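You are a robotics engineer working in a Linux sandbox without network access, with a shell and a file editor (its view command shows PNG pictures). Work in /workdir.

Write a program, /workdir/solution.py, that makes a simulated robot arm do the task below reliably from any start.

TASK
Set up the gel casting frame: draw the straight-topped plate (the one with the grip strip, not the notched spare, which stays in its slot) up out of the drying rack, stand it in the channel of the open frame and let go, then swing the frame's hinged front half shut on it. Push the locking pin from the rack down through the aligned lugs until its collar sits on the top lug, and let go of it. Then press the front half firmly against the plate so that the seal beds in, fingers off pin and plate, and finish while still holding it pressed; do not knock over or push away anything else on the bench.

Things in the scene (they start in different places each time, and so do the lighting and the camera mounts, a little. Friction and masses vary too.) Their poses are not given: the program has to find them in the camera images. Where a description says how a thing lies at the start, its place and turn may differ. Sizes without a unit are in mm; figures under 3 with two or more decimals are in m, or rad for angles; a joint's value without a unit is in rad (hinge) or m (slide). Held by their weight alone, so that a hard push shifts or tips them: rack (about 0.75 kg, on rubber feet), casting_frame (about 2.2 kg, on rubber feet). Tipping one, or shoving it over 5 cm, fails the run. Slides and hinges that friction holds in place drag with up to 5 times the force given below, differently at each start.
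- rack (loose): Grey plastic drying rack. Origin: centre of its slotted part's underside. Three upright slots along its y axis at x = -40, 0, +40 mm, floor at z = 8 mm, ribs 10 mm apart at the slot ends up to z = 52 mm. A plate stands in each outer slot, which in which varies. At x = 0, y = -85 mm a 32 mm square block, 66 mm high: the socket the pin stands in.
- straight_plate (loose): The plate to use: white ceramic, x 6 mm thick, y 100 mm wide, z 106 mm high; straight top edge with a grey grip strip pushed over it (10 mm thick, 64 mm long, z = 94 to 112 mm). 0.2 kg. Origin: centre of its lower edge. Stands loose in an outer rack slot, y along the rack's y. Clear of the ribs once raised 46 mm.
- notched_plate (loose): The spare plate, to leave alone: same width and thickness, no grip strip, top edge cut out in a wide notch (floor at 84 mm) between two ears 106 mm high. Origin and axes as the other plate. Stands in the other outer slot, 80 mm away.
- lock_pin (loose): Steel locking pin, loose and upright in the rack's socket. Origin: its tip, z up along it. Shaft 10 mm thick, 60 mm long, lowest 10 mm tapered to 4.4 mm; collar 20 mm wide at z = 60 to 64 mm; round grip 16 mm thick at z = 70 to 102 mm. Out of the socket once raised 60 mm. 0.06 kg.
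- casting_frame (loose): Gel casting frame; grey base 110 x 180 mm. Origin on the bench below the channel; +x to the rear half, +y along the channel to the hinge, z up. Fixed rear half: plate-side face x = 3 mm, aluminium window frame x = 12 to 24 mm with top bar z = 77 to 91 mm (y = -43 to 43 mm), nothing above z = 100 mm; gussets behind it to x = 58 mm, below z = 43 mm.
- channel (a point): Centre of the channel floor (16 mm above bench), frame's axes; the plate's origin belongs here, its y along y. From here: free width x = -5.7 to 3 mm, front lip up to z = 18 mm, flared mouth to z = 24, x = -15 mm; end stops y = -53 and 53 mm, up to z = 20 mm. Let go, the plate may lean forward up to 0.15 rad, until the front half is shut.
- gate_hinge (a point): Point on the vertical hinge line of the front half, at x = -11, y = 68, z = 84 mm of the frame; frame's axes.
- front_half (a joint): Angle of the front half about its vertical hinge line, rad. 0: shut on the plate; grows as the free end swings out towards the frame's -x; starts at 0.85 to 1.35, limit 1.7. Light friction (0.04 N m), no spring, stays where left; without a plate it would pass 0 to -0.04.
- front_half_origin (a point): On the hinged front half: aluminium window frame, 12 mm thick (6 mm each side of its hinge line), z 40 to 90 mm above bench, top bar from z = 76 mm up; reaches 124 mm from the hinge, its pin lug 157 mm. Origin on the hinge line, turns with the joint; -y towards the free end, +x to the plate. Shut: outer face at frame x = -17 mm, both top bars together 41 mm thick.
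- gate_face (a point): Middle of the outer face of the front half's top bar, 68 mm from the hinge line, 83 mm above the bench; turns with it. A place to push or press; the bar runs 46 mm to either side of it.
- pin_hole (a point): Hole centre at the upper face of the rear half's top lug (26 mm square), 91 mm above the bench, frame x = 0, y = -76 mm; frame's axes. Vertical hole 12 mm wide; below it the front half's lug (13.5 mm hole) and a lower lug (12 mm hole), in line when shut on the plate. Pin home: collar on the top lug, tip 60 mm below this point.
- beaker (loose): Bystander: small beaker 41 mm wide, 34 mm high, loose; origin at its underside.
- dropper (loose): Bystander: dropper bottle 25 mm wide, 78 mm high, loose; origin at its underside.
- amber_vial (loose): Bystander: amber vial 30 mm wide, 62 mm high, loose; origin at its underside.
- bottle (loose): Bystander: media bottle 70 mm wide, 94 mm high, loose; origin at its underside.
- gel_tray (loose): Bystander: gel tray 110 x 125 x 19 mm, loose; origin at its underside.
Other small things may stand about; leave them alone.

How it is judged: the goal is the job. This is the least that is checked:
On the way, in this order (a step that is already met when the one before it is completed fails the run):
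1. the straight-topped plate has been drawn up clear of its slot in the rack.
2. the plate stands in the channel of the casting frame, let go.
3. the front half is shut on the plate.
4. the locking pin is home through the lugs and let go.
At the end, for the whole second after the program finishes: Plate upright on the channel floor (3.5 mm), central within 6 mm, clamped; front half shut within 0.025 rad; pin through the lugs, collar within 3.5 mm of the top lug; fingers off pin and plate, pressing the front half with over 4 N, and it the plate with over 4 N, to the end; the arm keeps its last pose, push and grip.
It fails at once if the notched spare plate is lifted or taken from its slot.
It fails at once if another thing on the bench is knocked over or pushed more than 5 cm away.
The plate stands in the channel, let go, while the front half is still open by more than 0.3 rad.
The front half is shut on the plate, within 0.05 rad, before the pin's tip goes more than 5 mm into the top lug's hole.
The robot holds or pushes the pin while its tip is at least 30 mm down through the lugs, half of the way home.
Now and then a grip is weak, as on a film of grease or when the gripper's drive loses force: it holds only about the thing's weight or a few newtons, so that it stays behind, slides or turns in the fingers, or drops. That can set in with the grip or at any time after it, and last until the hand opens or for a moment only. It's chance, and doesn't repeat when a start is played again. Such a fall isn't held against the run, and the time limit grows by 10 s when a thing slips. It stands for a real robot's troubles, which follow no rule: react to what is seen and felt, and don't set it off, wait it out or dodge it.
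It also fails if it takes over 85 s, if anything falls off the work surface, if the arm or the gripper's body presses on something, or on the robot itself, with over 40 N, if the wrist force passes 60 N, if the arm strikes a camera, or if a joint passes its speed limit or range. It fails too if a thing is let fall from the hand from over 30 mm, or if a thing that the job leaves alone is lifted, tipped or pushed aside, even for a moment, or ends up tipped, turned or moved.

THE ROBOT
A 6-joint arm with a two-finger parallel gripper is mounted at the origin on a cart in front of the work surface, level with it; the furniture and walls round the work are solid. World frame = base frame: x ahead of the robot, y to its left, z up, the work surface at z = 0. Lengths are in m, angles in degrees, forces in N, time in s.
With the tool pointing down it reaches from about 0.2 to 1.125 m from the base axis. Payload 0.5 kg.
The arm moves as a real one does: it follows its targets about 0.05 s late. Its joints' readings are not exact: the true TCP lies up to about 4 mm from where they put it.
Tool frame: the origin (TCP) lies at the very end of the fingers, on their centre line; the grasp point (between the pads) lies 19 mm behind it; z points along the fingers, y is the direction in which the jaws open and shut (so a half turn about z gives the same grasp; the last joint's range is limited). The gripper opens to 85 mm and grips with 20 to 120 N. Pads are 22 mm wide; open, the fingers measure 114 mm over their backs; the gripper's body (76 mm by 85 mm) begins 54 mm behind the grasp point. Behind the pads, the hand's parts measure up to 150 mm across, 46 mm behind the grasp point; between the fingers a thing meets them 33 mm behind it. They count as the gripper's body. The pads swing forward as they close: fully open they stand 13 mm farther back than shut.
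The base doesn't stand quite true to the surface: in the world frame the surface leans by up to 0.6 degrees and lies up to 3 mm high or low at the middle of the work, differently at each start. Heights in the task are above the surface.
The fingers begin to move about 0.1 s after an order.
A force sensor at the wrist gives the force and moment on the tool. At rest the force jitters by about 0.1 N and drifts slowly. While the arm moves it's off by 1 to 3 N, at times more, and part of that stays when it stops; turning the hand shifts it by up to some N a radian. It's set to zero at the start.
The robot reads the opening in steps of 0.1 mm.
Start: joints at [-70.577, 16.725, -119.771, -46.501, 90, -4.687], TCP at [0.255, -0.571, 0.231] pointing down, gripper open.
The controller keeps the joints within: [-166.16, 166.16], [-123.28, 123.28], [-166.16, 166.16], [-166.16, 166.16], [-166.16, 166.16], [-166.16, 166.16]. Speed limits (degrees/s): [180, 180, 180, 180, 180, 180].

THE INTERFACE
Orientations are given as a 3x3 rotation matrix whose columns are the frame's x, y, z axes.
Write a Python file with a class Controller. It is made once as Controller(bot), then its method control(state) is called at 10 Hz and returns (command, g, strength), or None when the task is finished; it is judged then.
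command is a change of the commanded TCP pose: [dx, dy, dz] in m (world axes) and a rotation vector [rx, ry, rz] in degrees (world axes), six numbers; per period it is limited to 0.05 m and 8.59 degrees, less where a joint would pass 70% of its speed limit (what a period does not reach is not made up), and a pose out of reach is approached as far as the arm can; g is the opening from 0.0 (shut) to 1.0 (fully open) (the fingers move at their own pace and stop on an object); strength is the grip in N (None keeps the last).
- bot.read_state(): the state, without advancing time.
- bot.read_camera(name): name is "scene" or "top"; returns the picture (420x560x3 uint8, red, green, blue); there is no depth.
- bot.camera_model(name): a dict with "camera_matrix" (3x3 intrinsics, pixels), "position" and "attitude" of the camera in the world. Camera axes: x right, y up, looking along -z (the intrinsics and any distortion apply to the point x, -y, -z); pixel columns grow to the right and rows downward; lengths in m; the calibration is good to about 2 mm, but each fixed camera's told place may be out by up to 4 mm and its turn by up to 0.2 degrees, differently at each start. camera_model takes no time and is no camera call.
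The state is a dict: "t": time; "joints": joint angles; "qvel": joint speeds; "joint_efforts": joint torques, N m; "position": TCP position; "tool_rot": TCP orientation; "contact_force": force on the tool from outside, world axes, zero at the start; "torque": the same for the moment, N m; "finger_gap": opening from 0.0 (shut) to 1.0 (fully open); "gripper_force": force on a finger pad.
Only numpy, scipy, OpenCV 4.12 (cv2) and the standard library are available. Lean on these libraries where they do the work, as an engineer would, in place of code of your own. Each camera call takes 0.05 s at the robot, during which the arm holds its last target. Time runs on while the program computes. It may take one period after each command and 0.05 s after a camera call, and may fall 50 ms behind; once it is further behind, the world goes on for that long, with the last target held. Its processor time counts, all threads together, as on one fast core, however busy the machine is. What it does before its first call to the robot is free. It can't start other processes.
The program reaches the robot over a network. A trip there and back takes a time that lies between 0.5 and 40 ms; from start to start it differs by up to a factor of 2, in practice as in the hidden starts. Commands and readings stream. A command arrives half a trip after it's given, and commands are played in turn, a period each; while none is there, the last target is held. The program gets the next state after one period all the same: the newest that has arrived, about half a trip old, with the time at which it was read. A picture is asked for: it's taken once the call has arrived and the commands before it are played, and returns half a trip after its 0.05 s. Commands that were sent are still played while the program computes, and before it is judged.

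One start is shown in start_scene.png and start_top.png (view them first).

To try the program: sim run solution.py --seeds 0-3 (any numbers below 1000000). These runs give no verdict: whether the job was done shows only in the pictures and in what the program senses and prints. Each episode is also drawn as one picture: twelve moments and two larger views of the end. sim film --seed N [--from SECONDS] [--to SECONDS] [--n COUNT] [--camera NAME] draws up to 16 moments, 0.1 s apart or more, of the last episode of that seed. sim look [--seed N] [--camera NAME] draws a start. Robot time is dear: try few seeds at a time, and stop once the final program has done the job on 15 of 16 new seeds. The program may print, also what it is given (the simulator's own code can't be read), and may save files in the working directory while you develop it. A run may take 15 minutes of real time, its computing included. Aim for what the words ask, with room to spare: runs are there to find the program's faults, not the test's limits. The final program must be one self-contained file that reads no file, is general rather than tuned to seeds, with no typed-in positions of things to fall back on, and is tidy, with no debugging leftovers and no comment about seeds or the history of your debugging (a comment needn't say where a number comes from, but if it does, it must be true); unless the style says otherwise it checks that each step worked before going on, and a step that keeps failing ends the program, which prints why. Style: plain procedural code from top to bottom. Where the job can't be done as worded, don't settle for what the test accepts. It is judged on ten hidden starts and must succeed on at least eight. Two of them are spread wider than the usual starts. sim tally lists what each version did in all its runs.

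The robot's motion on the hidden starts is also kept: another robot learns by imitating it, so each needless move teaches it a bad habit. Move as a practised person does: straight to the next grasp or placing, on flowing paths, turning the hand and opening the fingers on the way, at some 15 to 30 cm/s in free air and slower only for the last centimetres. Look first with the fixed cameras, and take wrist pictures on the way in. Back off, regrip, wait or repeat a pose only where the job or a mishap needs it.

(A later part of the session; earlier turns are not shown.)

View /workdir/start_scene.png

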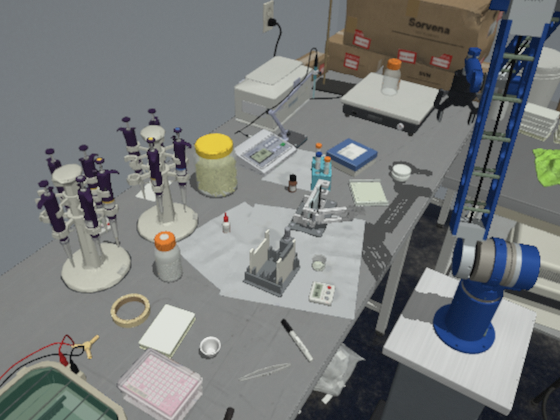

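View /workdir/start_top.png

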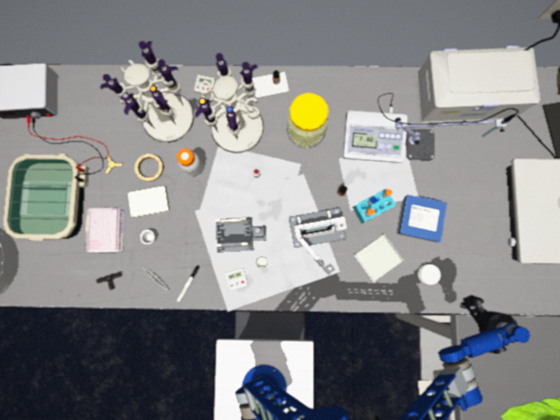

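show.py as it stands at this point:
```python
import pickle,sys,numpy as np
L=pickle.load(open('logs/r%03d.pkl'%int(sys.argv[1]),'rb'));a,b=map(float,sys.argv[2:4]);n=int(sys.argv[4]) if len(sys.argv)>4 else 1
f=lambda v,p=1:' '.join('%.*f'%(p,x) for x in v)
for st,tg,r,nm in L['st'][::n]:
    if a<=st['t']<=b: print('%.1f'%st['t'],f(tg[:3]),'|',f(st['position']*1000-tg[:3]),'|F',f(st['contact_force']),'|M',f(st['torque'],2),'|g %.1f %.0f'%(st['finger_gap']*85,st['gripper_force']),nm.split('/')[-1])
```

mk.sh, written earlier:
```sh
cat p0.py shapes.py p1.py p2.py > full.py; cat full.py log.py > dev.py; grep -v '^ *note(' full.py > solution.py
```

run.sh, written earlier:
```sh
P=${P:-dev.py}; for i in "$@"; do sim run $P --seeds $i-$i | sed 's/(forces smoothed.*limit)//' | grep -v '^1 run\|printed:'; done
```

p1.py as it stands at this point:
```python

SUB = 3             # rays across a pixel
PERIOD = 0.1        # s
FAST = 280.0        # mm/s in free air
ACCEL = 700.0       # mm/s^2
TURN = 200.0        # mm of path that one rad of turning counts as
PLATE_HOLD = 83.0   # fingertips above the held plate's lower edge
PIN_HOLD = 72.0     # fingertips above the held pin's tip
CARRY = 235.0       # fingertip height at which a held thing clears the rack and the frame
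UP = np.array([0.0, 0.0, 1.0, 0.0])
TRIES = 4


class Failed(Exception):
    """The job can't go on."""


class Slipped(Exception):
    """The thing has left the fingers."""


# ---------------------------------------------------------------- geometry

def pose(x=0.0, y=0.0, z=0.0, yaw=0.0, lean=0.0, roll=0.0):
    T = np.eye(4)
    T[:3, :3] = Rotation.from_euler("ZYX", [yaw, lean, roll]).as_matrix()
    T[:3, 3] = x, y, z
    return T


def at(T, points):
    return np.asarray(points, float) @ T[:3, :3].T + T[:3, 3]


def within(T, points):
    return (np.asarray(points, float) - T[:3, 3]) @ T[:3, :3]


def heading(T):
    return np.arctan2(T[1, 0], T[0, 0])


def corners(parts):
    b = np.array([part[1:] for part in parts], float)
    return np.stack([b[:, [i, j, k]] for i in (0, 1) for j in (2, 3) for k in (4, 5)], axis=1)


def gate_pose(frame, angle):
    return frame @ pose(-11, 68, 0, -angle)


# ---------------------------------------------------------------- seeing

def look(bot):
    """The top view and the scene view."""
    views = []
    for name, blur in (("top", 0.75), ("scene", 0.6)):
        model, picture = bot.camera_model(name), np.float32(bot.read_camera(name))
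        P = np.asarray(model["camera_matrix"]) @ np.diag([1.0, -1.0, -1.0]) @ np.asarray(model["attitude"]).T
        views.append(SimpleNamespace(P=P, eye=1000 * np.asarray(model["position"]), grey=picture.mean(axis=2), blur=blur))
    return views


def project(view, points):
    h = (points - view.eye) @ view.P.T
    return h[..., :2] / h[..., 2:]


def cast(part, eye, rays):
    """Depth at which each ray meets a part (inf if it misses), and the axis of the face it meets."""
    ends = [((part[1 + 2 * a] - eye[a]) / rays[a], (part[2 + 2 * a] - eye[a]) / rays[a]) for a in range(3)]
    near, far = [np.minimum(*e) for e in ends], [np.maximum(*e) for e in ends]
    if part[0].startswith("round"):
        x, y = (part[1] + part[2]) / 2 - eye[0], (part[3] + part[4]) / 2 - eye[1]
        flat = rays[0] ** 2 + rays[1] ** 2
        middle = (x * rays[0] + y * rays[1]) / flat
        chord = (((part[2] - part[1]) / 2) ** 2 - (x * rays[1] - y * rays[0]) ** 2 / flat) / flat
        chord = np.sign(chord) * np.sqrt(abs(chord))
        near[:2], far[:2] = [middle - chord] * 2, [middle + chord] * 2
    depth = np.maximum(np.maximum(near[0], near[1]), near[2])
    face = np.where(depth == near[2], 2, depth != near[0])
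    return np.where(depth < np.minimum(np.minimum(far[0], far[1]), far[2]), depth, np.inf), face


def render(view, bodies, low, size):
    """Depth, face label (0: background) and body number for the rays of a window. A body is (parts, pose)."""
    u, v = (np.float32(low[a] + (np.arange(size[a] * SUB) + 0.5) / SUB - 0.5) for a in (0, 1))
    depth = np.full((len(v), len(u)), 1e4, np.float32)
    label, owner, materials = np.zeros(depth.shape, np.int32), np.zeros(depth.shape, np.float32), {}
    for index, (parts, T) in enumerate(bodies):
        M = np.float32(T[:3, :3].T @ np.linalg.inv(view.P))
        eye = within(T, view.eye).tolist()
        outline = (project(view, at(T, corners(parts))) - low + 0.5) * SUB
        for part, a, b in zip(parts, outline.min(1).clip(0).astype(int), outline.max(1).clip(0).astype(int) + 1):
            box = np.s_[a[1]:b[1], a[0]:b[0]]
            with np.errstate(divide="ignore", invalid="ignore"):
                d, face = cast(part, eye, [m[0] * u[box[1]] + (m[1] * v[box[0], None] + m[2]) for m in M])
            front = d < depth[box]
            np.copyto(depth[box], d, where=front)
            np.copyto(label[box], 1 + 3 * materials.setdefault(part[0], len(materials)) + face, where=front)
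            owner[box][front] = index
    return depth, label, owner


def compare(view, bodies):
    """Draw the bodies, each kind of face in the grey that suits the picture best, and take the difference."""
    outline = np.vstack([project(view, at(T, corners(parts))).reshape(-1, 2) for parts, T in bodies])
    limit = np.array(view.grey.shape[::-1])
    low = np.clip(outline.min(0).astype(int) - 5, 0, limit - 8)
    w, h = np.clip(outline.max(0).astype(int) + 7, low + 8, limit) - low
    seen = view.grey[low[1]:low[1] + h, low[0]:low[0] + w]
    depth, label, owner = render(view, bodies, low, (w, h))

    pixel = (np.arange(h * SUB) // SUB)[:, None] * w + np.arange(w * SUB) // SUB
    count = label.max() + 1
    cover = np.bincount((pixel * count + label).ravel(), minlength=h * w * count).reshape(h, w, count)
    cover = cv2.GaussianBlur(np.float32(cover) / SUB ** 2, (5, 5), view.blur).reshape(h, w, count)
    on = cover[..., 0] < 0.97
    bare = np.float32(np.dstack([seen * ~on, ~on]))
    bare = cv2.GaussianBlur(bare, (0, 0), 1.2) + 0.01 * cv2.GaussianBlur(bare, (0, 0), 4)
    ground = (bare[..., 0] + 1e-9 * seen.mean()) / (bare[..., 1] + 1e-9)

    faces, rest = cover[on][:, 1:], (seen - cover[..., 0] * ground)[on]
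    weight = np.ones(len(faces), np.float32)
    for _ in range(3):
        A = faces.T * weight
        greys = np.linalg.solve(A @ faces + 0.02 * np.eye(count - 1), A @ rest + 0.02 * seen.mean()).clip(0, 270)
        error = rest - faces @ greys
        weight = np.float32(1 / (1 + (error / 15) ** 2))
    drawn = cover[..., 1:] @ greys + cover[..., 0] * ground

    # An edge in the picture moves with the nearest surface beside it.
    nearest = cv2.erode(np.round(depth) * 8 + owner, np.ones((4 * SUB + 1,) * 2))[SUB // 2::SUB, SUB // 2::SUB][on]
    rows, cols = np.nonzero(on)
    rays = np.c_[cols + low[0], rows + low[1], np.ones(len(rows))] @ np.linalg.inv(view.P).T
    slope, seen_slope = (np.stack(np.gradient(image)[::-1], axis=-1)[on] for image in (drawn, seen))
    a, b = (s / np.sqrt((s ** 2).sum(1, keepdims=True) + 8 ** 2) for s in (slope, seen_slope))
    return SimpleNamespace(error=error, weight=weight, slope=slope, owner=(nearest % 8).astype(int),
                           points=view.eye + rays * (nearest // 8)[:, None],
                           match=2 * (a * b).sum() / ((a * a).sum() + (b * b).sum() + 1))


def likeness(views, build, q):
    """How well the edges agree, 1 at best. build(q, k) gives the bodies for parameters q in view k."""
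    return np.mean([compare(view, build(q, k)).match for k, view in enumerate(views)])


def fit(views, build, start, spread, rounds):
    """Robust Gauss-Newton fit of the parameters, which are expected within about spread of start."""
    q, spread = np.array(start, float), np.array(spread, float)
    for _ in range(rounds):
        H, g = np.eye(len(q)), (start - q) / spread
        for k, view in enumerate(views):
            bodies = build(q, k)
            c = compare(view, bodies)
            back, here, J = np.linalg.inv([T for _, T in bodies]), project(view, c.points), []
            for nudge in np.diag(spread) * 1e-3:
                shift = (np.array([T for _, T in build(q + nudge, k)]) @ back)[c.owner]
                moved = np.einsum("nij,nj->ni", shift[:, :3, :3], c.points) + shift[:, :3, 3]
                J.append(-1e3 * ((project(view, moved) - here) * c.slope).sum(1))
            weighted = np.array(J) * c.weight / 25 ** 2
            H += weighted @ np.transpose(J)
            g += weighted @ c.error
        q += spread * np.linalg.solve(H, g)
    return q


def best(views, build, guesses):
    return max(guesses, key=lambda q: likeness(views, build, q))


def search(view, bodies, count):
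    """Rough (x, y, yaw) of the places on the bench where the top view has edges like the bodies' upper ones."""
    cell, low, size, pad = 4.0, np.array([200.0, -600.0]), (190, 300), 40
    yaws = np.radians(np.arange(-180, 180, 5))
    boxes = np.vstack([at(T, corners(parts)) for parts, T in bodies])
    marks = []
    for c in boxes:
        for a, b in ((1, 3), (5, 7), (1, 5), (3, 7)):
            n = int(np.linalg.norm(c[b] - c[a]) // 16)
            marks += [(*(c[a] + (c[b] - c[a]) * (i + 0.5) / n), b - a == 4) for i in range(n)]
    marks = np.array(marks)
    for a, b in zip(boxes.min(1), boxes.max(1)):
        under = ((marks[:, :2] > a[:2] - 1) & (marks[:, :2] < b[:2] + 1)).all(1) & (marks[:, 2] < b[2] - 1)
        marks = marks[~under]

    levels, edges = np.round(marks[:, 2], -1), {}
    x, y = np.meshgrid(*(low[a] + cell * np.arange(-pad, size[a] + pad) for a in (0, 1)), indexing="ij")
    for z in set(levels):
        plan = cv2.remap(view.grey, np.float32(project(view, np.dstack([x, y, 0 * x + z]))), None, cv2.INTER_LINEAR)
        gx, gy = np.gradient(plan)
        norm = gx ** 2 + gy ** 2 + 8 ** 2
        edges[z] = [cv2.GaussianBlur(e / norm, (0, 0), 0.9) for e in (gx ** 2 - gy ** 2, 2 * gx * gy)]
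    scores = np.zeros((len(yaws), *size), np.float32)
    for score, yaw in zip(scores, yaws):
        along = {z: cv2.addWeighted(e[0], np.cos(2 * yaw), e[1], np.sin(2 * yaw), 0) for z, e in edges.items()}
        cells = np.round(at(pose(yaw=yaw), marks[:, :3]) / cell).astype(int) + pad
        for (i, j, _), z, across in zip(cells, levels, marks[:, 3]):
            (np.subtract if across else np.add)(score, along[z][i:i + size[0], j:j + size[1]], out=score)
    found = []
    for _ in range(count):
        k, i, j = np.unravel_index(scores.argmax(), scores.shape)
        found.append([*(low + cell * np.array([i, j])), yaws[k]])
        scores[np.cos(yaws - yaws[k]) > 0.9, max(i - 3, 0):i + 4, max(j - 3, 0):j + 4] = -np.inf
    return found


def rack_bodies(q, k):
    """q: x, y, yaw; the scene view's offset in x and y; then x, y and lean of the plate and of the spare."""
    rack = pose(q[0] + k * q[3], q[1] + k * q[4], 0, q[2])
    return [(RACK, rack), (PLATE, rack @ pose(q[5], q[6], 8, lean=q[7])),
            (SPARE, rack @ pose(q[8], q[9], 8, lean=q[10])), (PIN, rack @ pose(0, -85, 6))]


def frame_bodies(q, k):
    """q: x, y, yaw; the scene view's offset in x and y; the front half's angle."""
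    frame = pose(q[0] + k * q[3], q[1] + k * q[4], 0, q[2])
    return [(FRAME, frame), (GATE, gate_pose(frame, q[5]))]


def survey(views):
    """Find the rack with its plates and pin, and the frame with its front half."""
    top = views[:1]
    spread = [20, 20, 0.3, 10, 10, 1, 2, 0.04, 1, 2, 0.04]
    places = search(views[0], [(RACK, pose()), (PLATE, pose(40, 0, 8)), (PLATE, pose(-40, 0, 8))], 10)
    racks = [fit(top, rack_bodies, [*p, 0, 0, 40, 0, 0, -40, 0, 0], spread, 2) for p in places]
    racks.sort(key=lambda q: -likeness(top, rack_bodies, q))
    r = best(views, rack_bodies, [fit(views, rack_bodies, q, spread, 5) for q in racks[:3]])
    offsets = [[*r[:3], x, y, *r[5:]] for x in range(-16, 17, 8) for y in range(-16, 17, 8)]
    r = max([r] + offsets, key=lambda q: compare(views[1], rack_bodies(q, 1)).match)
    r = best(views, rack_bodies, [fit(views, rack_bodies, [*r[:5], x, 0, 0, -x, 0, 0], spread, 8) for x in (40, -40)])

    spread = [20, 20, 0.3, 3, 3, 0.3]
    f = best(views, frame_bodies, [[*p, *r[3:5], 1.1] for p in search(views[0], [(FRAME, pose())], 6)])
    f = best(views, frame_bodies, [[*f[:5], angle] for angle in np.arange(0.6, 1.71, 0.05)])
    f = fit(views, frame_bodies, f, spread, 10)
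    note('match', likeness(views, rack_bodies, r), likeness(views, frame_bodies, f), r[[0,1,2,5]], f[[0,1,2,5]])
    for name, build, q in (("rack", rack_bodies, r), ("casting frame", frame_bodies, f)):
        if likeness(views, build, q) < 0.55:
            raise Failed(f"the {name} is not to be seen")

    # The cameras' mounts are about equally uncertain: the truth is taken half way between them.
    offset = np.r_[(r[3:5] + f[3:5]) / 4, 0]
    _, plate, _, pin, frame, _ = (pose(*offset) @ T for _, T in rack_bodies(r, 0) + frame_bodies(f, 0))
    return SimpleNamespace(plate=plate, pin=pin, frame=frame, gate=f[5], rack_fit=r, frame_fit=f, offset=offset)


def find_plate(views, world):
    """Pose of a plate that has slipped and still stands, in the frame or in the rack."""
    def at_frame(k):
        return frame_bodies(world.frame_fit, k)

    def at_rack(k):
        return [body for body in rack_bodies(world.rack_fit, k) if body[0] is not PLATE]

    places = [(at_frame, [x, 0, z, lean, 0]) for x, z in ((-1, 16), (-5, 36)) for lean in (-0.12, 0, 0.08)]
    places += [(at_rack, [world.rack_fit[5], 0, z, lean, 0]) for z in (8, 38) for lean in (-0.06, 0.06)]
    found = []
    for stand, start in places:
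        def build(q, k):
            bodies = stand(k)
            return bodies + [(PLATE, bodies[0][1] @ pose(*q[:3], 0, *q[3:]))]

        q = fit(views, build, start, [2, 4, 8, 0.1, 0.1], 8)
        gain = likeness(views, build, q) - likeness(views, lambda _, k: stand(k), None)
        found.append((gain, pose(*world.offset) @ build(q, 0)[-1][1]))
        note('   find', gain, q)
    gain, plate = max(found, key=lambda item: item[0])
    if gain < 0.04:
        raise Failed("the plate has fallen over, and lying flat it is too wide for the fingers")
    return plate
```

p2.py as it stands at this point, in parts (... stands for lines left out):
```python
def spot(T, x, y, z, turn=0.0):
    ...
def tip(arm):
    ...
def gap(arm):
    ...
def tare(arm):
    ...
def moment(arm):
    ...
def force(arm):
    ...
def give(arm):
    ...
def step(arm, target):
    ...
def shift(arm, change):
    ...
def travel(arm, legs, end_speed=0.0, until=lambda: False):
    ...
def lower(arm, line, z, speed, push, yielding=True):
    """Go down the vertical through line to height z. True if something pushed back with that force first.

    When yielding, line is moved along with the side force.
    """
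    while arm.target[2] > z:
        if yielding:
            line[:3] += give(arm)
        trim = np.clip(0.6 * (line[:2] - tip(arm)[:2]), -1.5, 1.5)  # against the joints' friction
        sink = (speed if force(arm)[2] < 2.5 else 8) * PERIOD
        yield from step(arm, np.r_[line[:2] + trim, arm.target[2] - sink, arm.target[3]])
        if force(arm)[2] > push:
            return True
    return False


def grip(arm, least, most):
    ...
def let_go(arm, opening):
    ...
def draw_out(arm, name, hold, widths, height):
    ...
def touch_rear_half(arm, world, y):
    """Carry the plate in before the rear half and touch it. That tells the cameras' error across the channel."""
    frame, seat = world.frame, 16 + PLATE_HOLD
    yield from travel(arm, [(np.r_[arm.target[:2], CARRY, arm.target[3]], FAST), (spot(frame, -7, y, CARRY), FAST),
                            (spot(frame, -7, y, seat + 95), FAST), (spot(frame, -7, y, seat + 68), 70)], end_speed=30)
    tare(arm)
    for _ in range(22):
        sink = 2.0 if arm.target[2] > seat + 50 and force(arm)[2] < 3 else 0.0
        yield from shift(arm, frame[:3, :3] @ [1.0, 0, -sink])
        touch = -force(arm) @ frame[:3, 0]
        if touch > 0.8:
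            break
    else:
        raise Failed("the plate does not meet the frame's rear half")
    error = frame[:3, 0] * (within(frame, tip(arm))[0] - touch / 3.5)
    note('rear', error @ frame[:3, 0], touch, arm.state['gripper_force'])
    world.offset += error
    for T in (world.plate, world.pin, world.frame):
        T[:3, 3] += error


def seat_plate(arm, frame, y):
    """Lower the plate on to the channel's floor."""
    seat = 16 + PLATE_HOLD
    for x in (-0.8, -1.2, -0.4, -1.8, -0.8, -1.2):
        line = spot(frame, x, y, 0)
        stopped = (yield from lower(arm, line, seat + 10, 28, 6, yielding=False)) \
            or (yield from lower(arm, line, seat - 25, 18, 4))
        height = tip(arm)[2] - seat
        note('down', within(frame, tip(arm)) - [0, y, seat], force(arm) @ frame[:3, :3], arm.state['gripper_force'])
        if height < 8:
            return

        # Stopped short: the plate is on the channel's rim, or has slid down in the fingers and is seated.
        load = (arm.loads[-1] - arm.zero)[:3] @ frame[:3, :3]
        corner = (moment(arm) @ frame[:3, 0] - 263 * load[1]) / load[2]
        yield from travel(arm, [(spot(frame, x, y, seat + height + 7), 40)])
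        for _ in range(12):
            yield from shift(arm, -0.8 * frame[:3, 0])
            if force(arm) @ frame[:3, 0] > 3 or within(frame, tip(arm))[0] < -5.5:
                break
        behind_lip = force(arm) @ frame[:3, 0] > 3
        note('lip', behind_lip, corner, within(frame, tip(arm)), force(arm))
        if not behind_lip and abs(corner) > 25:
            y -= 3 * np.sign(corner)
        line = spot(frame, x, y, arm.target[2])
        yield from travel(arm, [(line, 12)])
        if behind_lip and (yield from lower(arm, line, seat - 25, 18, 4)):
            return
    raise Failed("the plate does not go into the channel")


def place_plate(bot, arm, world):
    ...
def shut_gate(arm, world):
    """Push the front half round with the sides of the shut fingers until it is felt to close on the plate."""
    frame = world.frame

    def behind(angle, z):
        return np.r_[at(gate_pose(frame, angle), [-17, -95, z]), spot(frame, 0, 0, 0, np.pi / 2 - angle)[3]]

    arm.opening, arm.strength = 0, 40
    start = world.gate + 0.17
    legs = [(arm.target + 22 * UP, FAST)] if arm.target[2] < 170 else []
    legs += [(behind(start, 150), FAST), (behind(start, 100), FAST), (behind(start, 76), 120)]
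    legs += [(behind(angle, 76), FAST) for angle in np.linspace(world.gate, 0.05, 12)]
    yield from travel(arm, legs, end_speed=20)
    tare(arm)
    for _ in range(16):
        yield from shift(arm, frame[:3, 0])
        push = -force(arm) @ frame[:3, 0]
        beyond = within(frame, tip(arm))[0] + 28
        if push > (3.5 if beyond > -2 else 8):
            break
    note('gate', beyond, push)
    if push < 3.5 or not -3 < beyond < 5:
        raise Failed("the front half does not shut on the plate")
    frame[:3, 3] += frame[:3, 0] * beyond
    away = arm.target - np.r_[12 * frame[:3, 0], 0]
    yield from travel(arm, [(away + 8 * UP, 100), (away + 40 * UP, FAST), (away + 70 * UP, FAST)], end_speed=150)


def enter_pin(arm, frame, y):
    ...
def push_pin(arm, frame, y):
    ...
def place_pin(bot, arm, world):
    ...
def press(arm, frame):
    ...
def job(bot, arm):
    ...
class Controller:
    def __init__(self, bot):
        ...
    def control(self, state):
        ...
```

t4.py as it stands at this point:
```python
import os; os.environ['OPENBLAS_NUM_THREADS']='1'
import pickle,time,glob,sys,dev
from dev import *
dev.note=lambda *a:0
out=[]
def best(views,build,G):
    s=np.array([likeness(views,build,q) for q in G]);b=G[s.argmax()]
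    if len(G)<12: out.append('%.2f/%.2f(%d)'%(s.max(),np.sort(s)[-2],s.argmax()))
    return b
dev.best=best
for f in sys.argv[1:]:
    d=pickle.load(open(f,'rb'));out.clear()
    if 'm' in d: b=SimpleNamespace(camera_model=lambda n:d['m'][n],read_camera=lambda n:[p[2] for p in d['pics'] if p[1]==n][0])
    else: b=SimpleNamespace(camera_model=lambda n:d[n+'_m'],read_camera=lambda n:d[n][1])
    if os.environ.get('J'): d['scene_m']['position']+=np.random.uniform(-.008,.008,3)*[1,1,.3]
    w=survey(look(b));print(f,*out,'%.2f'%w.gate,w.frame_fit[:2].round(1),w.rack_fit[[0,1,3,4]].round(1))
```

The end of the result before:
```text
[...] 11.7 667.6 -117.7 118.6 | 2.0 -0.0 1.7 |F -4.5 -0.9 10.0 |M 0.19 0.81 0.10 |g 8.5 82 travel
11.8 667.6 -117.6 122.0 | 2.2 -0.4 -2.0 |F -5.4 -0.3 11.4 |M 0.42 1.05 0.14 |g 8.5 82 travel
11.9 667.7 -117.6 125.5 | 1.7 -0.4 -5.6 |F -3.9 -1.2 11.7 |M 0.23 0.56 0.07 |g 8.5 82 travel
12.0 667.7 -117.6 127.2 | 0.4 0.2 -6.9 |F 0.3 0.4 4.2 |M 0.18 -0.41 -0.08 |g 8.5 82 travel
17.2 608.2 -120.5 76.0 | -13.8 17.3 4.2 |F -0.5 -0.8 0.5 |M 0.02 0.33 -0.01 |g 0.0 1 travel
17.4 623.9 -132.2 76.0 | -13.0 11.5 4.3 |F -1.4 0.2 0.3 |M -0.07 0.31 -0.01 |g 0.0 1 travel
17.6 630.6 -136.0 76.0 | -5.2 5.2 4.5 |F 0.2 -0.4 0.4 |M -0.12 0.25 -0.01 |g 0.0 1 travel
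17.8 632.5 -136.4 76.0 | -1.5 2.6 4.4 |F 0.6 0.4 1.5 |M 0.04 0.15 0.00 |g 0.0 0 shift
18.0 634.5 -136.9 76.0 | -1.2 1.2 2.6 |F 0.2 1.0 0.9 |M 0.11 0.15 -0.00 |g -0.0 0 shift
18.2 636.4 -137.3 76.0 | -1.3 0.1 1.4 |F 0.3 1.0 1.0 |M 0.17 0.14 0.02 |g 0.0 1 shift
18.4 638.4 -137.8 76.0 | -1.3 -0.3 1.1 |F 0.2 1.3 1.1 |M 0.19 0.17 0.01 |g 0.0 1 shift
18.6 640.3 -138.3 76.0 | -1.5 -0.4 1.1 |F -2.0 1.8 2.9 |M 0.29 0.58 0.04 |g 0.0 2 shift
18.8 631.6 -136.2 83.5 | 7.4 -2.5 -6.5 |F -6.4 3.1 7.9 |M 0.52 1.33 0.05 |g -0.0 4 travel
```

```bash
cd /workdir; python3 show.py 12 6 7;python3 show.py 12 12 17.2 2; python3 show.py 12 24.8 27.2 2;  python3 show.py 12 28.8 30; sim film --seed 11 --from 14.5 --to 30.8 --n 4 --camera scene
```

View /workdir/pics/film_29_11.png

```text
6.1 512.8 199.2 91.0 | 0.0 -0.3 0.8 |F 3.4 -0.1 -1.7 |M -0.06 -0.87 0.06 |g 10.5 19 shift
6.2 513.2 199.2 93.5 | -0.5 -0.3 -1.7 |F 2.9 0.0 -1.6 |M -0.05 -0.84 0.04 |g 10.5 20 shift
6.3 514.6 199.5 98.5 | -1.9 -0.7 -6.7 |F 2.9 -0.0 2.1 |M -0.05 -0.80 0.10 |g 9.8 32 shift
6.4 515.8 199.9 106.0 | -4.4 -1.4 -13.7 |F 1.9 0.2 -2.8 |M 0.04 -0.66 0.11 |g 9.4 43 shift
6.5 515.9 199.9 116.0 | -4.9 -1.5 -18.8 |F -0.1 0.4 -3.4 |M -0.02 -0.28 0.05 |g 9.0 57 shift
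6.6 515.9 199.9 128.0 | -3.8 -1.2 -21.1 |F -0.9 0.2 -2.3 |M 0.00 -0.01 -0.01 |g 8.7 70 shift
6.7 515.9 199.9 140.0 | -2.5 -0.7 -20.4 |F -0.9 0.7 -2.2 |M 0.02 -0.04 -0.01 |g 8.5 80 shift
6.8 515.9 199.9 152.0 | -2.3 -0.6 -19.6 |F -1.0 0.9 -2.1 |M 0.00 0.09 0.01 |g 8.5 81 shift
6.9 515.9 199.9 166.8 | -2.1 -0.6 -22.0 |F -0.4 0.6 -2.1 |M 0.00 -0.02 -0.00 |g 8.5 80 travel
7.0 515.9 199.9 188.1 | -2.3 -0.6 -30.5 |F 0.7 -0.3 -2.3 |M -0.01 -0.00 -0.01 |g 8.5 80 travel
12.2 666.2 -117.2 127.2 | -0.6 0.4 -5.3 |F -1.0 0.7 -1.9 |M -0.00 -0.00 -0.01 |g 8.5 81 shift
12.4 664.6 -116.8 127.2 | 1.7 -0.1 -1.0 |F -1.0 0.3 -1.6 |M -0.00 -0.01 -0.01 |g 8.5 81 shift
12.6 663.1 -116.5 127.2 | 1.9 -1.1 1.1 |F -1.0 0.3 -2.0 |M 0.00 -0.01 -0.01 |g 8.5 81 shift
12.8 663.0 -116.9 127.2 | -0.0 -0.4 1.2 |F -0.7 0.4 -2.1 |M -0.00 -0.00 -0.01 |g 8.5 81 travel
13.0 664.6 -118.3 127.2 | -2.1 0.6 1.2 |F -0.6 0.6 -2.0 |M -0.01 -0.02 -0.00 |g 8.5 81 travel
13.2 666.2 -119.8 127.2 | -3.2 0.9 1.7 |F -1.1 0.6 -1.6 |M -0.00 0.02 -0.01 |g 8.5 81 travel
13.4 667.1 -120.5 127.2 | -0.4 -0.2 4.3 |F -0.9 0.6 -2.0 |M -0.01 -0.01 -0.01 |g 8.5 81 travel
13.6 666.3 -119.9 121.6 | 1.0 -1.5 8.7 |F -1.4 0.2 -1.3 |M -0.01 0.00 0.00 |g 8.5 80 lower
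13.8 665.7 -119.7 116.0 | 2.6 -1.8 7.5 |F -2.7 1.1 -0.7 |M 0.14 0.43 0.06 |g 8.5 80 lower
14.0 666.1 -119.8 110.4 | 1.5 -1.6 6.6 |F -0.4 0.8 -1.8 |M -0.01 -0.00 -0.01 |g 8.5 80 lower
14.2 666.4 -119.9 105.8 | 0.6 -1.4 4.7 |F -1.3 0.2 -1.8 |M -0.01 -0.01 -0.02 |g 8.5 80 lower
14.4 666.6 -119.9 102.2 | 0.3 -1.3 3.9 |F -1.0 0.3 -2.1 |M 0.00 -0.01 -0.02 |g 8.5 80 lower
14.6 666.5 -119.9 98.6 | 0.3 -1.3 4.0 |F -0.7 0.2 -1.6 |M 0.00 -0.00 -0.01 |g 8.5 80 lower
14.8 666.5 -119.9 101.6 | 1.0 -1.3 -0.0 |F -3.5 2.8 7.3 |M 0.43 0.72 -0.03 |g 8.5 81 let_go
15.0 666.5 -119.9 104.2 | 0.2 -1.2 -3.4 |F -0.8 0.8 0.2 |M 0.02 0.00 -0.00 |g 35.4 0 travel
15.2 666.5 -119.9 124.8 | -2.2 -0.6 -22.3 |F -1.1 0.2 -0.6 |M 0.01 -0.02 -0.01 |g 40.0 0 travel
15.4 666.3 -119.8 151.8 | -2.5 -0.6 -23.6 |F -1.6 0.7 -0.4 |M 0.01 -0.01 -0.02 |g 40.0 0 travel
15.6 650.2 -107.9 158.6 | 14.9 -12.7 -1.9 |F -1.5 0.4 -0.5 |M -0.01 0.00 -0.00 |g 28.0 0 travel
15.8 617.9 -84.2 155.3 | 29.2 -23.0 7.1 |F -0.5 -1.0 0.9 |M -0.01 -0.03 -0.02 |g 0.3 0 travel
16.0 586.6 -61.1 146.3 | 26.7 -21.1 11.3 |F 0.7 -0.4 -0.2 |M -0.00 -0.01 -0.00 |g 0.0 0 travel
16.2 577.0 -54.1 119.9 | 8.6 -7.4 27.5 |F -1.2 0.5 0.6 |M 0.02 0.07 -0.01 |g 0.0 0 travel
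16.4 577.0 -54.1 91.1 | 4.4 -3.0 32.6 |F 0.3 0.2 0.4 |M 0.00 0.03 0.01 |g 0.0 0 travel
16.6 577.8 -60.7 76.1 | 3.7 3.5 19.7 |F 0.0 -0.3 0.5 |M 0.01 -0.00 -0.01 |g 0.0 0 travel
16.8 582.1 -80.5 76.0 | -2.4 17.9 4.8 |F -0.4 0.8 -0.1 |M 0.02 -0.01 -0.00 |g 0.0 0 travel
17.0 592.6 -102.1 76.0 | -9.7 20.1 4.2 |F -1.9 1.0 0.4 |M 0.10 0.31 -0.02 |g 0.0 1 travel
17.2 608.2 -120.5 76.0 | -13.8 17.3 4.2 |F -0.5 -0.8 0.5 |M 0.02 0.33 -0.01 |g 0.0 1 travel
25.0 654.8 -194.5 175.0 | 1.2 -0.7 9.5 |F -1.4 0.3 -0.2 |M -0.00 -0.02 -0.01 |g 13.5 79 lower
25.2 655.2 -194.7 167.5 | 0.2 -0.3 6.6 |F -0.8 0.5 -0.4 |M -0.01 -0.01 -0.00 |g 13.5 79 lower
25.4 655.0 -194.3 162.5 | 0.5 -1.3 4.9 |F -1.4 0.3 -0.7 |M -0.00 -0.01 -0.01 |g 13.5 79 lower
25.6 655.2 -194.4 157.5 | 0.0 -1.2 5.1 |F -1.2 0.6 -0.3 |M -0.00 -0.01 -0.00 |g 13.5 79 lower
25.8 655.1 -194.3 152.5 | 0.3 -1.3 5.1 |F -0.8 0.9 -0.3 |M -0.00 -0.02 -0.01 |g 13.5 79 lower
26.0 655.2 -194.4 145.0 | 0.1 -1.2 7.5 |F -1.1 0.5 -0.4 |M 0.00 -0.00 -0.02 |g 13.5 79 lower
26.2 655.1 -194.3 135.0 | 0.3 -1.3 9.1 |F -0.7 0.6 0.1 |M 0.01 -0.01 -0.00 |g 13.5 79 lower
26.4 655.2 -194.3 125.0 | 0.1 -1.2 8.7 |F -1.2 0.2 -0.5 |M -0.01 -0.01 -0.01 |g 13.5 79 lower
26.6 655.2 -194.3 115.0 | 0.1 -1.2 8.7 |F -0.9 0.4 -0.3 |M -0.00 -0.01 -0.01 |g 13.5 79 lower
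26.8 655.2 -194.3 105.0 | 0.2 -1.3 8.8 |F -0.6 1.0 -0.2 |M -0.00 -0.01 -0.01 |g 13.5 79 lower
27.0 655.0 -194.3 102.2 | 0.4 -1.3 2.9 |F -2.1 1.0 4.9 |M 0.09 0.21 -0.01 |g 13.5 80 lower
27.2 655.0 -194.3 105.1 | 0.6 -1.4 0.0 |F -6.1 2.7 9.3 |M 0.42 1.03 0.00 |g 13.5 80 let_go
28.9 675.8 -119.9 77.0 | 0.3 0.8 0.3 |F -0.9 0.4 -0.0 |M 0.01 -0.01 -0.01 |g 62.0 0 shift
29.0 675.8 -119.9 77.0 | 0.4 0.7 0.4 |F -0.5 0.3 0.2 |M -0.00 -0.01 -0.01 |g 50.2 0 shift
29.1 675.0 -119.7 77.0 | 1.1 0.6 0.4 |F -6.5 1.9 9.6 |M 0.36 1.32 0.13 |g 40.2 22 shift
29.2 674.5 -119.6 77.0 | 1.6 0.5 0.5 |F -5.2 1.3 8.8 |M 0.20 1.00 0.14 |g 40.2 22 shift
29.3 674.0 -119.4 77.0 | 2.2 0.3 0.5 |F -4.5 1.1 10.4 |M 0.23 1.00 0.15 |g 39.9 33 shift
29.4 673.6 -119.4 77.0 | 2.5 0.2 0.5 |F -3.2 0.8 9.7 |M 0.17 0.80 0.15 |g 39.9 33 shift
29.5 673.3 -119.3 77.0 | 2.8 0.2 0.5 |F -1.7 0.4 9.3 |M 0.12 0.61 0.15 |g 39.9 33 shift
29.6 673.3 -119.3 77.0 | 2.8 0.2 0.5 |F -0.9 0.2 8.7 |M 0.11 0.47 0.16 |g 39.9 33 
picture: /workdir/pics/part_3_11.png
```

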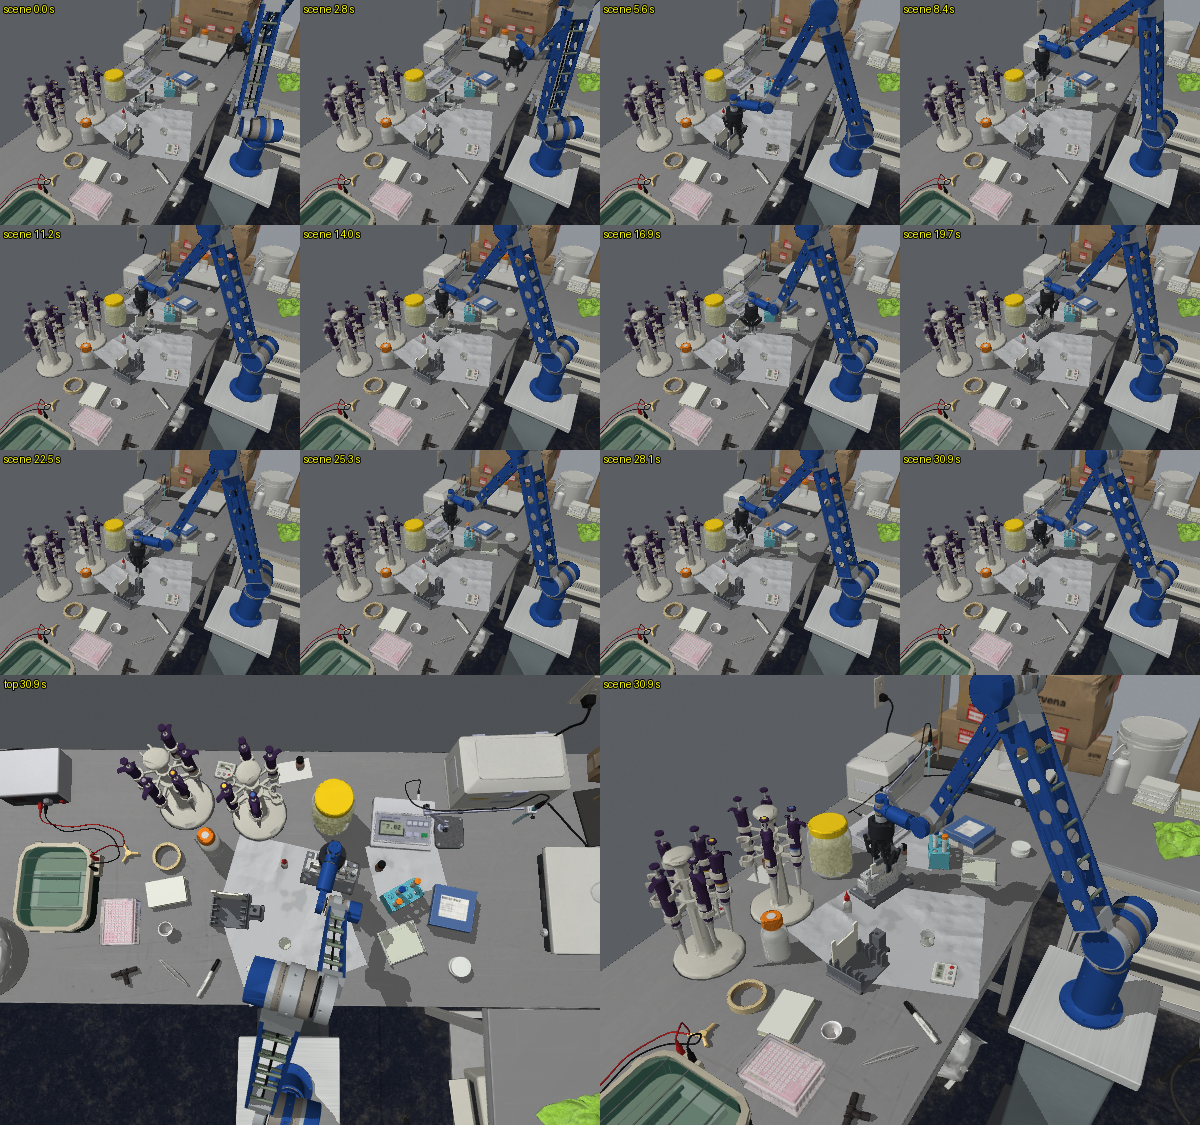

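```bash
cd /workdir; python3 - <<'E'
def rep(s,a,b):
    assert s.count(a)==1,a
    return s.replace(a,b)
s=open('p1.py').read()
s=rep(s,'''    r = best(views, rack_bodies, [fit(views, rack_bodies, [*r[:5], x, 0, 0, -x, 0, 0], spread, 8) for x in (40, -40)])
''','''    ways_round = [[*r[:2], r[2] + turn, *r[3:5], x, 0, 0, -x, 0, 0] for turn in (0, np.pi) for x in (40, -40)]
    r = best(views, rack_bodies, [fit(views, rack_bodies, q, spread, 8) for q in ways_round])
''')
s=rep(s,"fit(views, rack_bodies, q, spread, 5)","fit(views, rack_bodies, q, spread, 4)")
s=rep(s,"offset = np.r_[(r[3:5] + f[3:5]) / 4, 0]","offset = np.r_[(r[3:5] + f[3:5]) / 4, 0] + CAMERA_BIAS")
s=rep(s,"UP = np","CAMERA_BIAS = np.array([2.0, 0.0, 0.0])  # mean of where things are felt, less where they are seen\nUP = np")
open('p1.py','w').write(s)
s=open('p2.py').read()
s=rep(s,'''        trim = np.clip(0.6 * (line[:2] - tip(arm)[:2]), -1.5, 1.5)  # against the joints' friction
''','''        # The joints' friction holds the hand a little off the line, and against whatever it rubs on.
        trim = np.clip(0.6 * (line[:2] - tip(arm)[:2]), -1.5, 1.5) + np.clip(0.3 * force(arm)[:2], -2.5, 2.5)
''')
s=rep(s,"+ 12, 80)","+ 10, 55)")
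s=s.replace("frame, -7, y","frame, -6.5, y")
s=rep(s,"sink = 2.0 if","sink = 1.5 if")
s=rep(s,'''        T[:3, 3] += error
''','''        T[:3, 3] += error
    for _ in range(8):
        yield from step(arm, spot(frame, -2 - min(0.4 * touch, 3), y, arm.target[2]))
        touch = -force(arm) @ frame[:3, 0]
        if touch < 1.8:
            break
''')
s=rep(s,'''        stopped = (yield from lower(arm, line, seat + 10, 28, 6, yielding=False)) \\
            or (yield from lower(arm, line, seat - 25, 18, 4))
''','''        if not (yield from lower(arm, line, seat + 8, 28, 6, yielding=False)):
            yield from lower(arm, line, seat - 25, 18, 5)
''')
s=rep(s,"if height < 8:","if -5 < height < 12:")
s=rep(s,"# Stopped short: the plate is on the channel's rim, or has slid down in the fingers and is seated.","# The plate is on the channel's rim, or is seated but has slid in the fingers: feel for the front lip.")
s=rep(s,"seat - 25, 18, 4)):","seat - 25, 12, 6)):")
s=rep(s,"/ load[2]","/ max(load[2], 1)")
s=rep(s,"-3 < beyond < 5","-4 < beyond < 7")
s=rep(s,"for _ in range(16):","for _ in range(18):")
open('p2.py','w').write(s)
E
sh mk.sh; sed -i 's/w.rack_fit\[\[0,1,3,4\]\].round(1)/w.pin[:2,3].round(1),w.plate[:2,3].round()/' t4.py; python3 t4.py data/* logs/r011.pkl logs/r015.pkl; sh run.sh 9 10 14 16 17 18
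```

```text
data/s000.pkl 0.82/0.53(0) 0.89/0.80(0) 0.66/0.37(0) 0.92 [ 597.3 -160.8] [493.5 -17.3] [542.  63.]
data/s001.pkl 0.73/0.69(0) 0.82/0.74(1) 0.66/0.39(0) 0.98 [ 653.  -164.8] [630.5  51.4] [555. 109.]
data/s002.pkl 0.81/0.56(0) 0.85/0.74(0) 0.65/0.36(0) 1.11 [ 685.7 -131.3] [557.3  63. ] [600. 147.]
data/s003.pkl 0.87/0.64(0) 0.88/0.79(0) 0.61/0.40(0) 1.34 [ 511.9 -119.7] [494.8  59.7] [513. 152.]
data/s004.pkl 0.73/0.61(0) 0.88/0.79(1) 0.58/0.37(0) 1.32 [ 548.  -155.2] [619.6 -25.7] [582.  61.]
data/s005.pkl 0.80/0.64(0) 0.88/0.77(0) 0.66/0.42(0) 0.98 [499.9 -78. ] [647.2  77.7] [682. 165.]
data/s006.pkl 0.81/0.58(0) 0.84/0.73(0) 0.54/0.29(0) 0.91 [ 648.2 -159.2] [662.6 -12. ] [691.  77.]
data/s007.pkl 0.81/0.77(0) 0.90/0.81(1) 0.61/0.39(0) 0.93 [549.2 -67.6] [553.2 119.7] [510. 202.]
data/s008.pkl 0.77/0.59(0) 0.87/0.79(0) 0.50/0.40(0) 0.93 [ 622.2 -119.7] [539.9  74.1] [546. 167.]
data/s009.pkl 0.75/0.53(0) 0.83/0.73(0) 0.62/0.32(0) 1.24 [ 496.3 -162.7] [615.   21.4] [621. 115.]
data/s010.pkl 0.76/0.75(1) 0.87/0.78(3) 0.66/0.37(0) 1.27 [532.6 -92.5] [537.5  95.4] [499. 180.]
data/s011.pkl 0.74/0.47(0) 0.83/0.73(1) 0.52/0.42(0) 0.94 [ 663.2 -119.5] [546.8 112.3] [515. 199.]
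data/s012.pkl 0.80/0.78(0) 0.91/0.81(1) 0.60/0.36(0) 1.34 [691.9 -41. ] [564.1 129.7] [524. 214.]
data/s013.pkl 0.78/0.77(0) 0.90/0.78(1) 0.63/0.34(0) 1.23 [511.8 -77.5] [625.1 125.6] [581. 207.]
data/s014.pkl 0.76/0.73(0) 0.87/0.76(3) 0.60/0.40(0) 1.30 [ 560.3 -124.2] [636.7 131.6] [566. 193.]
data/s015.pkl 0.79/0.71(0) 0.89/0.79(1) 0.49/0.40(0) 1.30 [664.  -66.2] [602.5  94.8] [569. 181.]
logs/r011.pkl 0.76/0.75(1) 0.87/0.78(3) 0.66/0.37(0) 1.27 [532.6 -92.5] [537.5  95.4] [499. 180.]
logs/r015.pkl 0.76/0.73(0) 0.86/0.76(3) 0.60/0.40(0) 1.30 [ 560.3 -124.3] [636.7 131.6] [566. 193.]
seed 9: ran (27.88 s, 1.56 s of it while the program computed)
  peaks : {'wrist_N': 11.83, 'joint_speed': 0.43}
    0.0 match 0.83 0.79 [585.85  98.81   0.37  39.24] [ 496.33 -162.7     0.16    1.24]
    6.1 grip 9.54 [0.05 0.11 0.67] 24.76
    9.8 rear -0.23 1.03 54.21
    12.2 down [-0.29 -0.29  1.64] [-2.98  4.4  13.32] 56.1
    16.0 gate -0.31 4.99
    19.3 grip 15.13 [-0.55 -0.14  1.87] 24.18
    24.1 pin [ 0.07 -0.39  1.56] [-0.79  0.65  6.26] 54.71
    26.2 grip 40.3 [-2.52  0.49  6.2 ] 21.27
    26.6 press 40.0 33.47 [ 3.71  0.91 77.27] [-0.6  -0.59  4.04]
    Done: plate seated, front half shut, pin home, seal pressed.
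    logs/r016.pkl
seed 9 drawn, picture: /workdir/pics/film_33_9.png
seed 10: ran (28.35 s, 1.52 s of it while the program computed)
  peaks : {'wrist_N': 18.95, 'joint_speed': 0.43}
    0.0 match 0.87 0.83 [536.3  180.98  -0.01 -39.45] [532.6  -92.47   0.12   1.27]
    6.1 grip 9.64 [0.05 0.02 1.18] 25.24
    9.8 rear 0.1 2.93 54.41
    12.3 down [ 0.04 -0.68 -0.72] [-5.11  3.63 14.99] 56.42
    16.2 gate 0.02 4.21
    19.5 grip 15.13 [-0.75 -0.19  2.27] 24.13
    24.5 pin [ 0.06 -0.76 -0.56] [-6.65  5.32 16.75] 55.42
    26.6 grip 40.3 [-4.07  1.21  9.64] 21.17
    27.0 press 40.0 32.72 [ 3.64  0.54 77.89] [-1.15  0.16  5.18]
    Done: plate seated, front half shut, pin home, seal pressed.
    logs/r017.pkl
seed 10 drawn, picture: /workdir/pics/film_34_10.png
seed 14: ran (28.79 s, 1.57 s of it while the program computed)
  peaks : {'wrist_N': 19.89, 'joint_speed': 0.42}
    0.0 match 0.86 0.8 [598.55 209.15   0.42 -39.93] [ 560.26 -124.26    0.06    1.3 ]
    6.3 grip 9.54 [ 0.01 -0.    1.01] 24.25
    10.1 rear 0.28 1.09 54.23
    12.5 down [ 0.09 -0.82  1.59] [-4.81  2.43 12.5 ] 56.1
    16.4 gate 0.25 4.4
    19.8 grip 15.13 [-0.42 -0.25  1.47] 24.05
    25.0 pin [ 0.3  -0.9   1.34] [-7.38  3.53 16.08] 55.52
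    27.1 grip 40.3 [-3.18  0.21  7.49] 21.37
    27.5 press 39.9 33.32 [ 3.65 -0.01 77.76] [-1.27 -0.54  5.4 ]
    Done: plate seated, front half shut, pin home, seal pressed.
    logs/r018.pkl
seed 14 drawn, picture: /workdir/pics/film_35_14.png
seed 16: ran (29.49 s, 1.68 s of it while the program computed)
  peaks : {'wrist_N': 11.52, 'joint_speed': 0.39}
    0.0 match 0.84 0.82 [537.29 224.85   0.11 -41.94] [ 529.09 -180.75    0.13    1.  ]
    6.4 grip 9.75 [ 2.    0.41 -1.7 ] 20.11
    10.6 rear 0.07 2.93 54.13
    12.9 down [-0.47 -0.19  1.62] [-1.67  2.23  7.76] 55.05
    16.7 gate 0.88 4.71
    20.3 grip 15.13 [-0.26 -0.2   1.21] 23.89
    25.7 pin [ 0.45 -0.79  1.56] [-3.98  2.45 10.31] 54.87
    27.8 grip 40.3 [-0.88  1.28  3.86] 23.12
    28.2 press 40.0 33.59 [ 3.76  0.54 77.13] [0.11 0.79 4.39]
    Done: plate seated, front half shut, pin home, seal pressed.
    logs/r019.pkl
seed 16 drawn, picture: /workdir/pics/film_36_16.png
seed 17: ran (30.52 s, 1.4 s of it while the program computed)
  peaks : {'wrist_N': 14.35, 'joint_speed': 0.42}
    0.0 match 0.8 0.82 [514.78 172.08   0.12 -39.74] [ 622.55 -137.21    0.01    1.08]
    5.9 grip 9.64 [-0.06 -0.11  0.77] 23.89
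    The plate stayed behind.
    8.1 grip 9.64 [ 0.85  0.11 -0.03] 24.81
    11.9 rear 0.19 1.31 54.48
    14.5 down [ 0.16 -0.21 -1.74] [-5.74  2.29 12.19] 56.29
    18.3 gate 0.2 5.76
    21.6 grip 15.13 [-0.94 -0.2   2.06] 24.02
    26.7 pin [ 0.38 -0.96  0.61] [-2.5   0.69  7.72] 56.28
    28.8 grip 40.3 [-2.83  0.59  6.8 ] 22.16
    29.2 press 39.9 33.63 [ 3.65 -0.31 77.58] [-1.36  0.07  6.44]
    Done: plate seated, front half shut, pin home, seal pressed.
    logs/r020.pkl
seed 17 drawn, picture: /workdir/pics/film_37_17.png
seed 18: ran (28.07 s, 1.65 s of it while the program computed)
  peaks : {'wrist_N': 11.57, 'joint_speed': 0.43}
    0.0 match 0.89 0.83 [583.24 152.55  -0.05 -39.63] [664.24 -96.96  -0.01   1.17]
    6.3 grip 9.64 [ 0.46 -0.06  0.1 ] 22.03
    9.9 rear 0.05 1.37 54.38
    12.3 down [-0.02 -0.13  1.24] [-2.25  1.93  7.4 ] 55.46
    16.2 gate 0.95 4.15
    19.4 grip 15.13 [-1.63 -0.27  4.34] 24.0
    24.3 pin [ 0.68 -0.85  0.87] [-1.24  0.4   6.53] 54.3
    26.4 grip 40.3 [-4.12  2.01  8.71] 21.94
    26.8 press 40.0 32.82 [ 3.59  0.96 77.5 ] [-1.78  1.35  7.62]
    Done: plate seated, front half shut, pin home, seal pressed.
    logs/r021.pkl
seed 18 drawn, picture: /workdir/pics/film_38_18.png
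```

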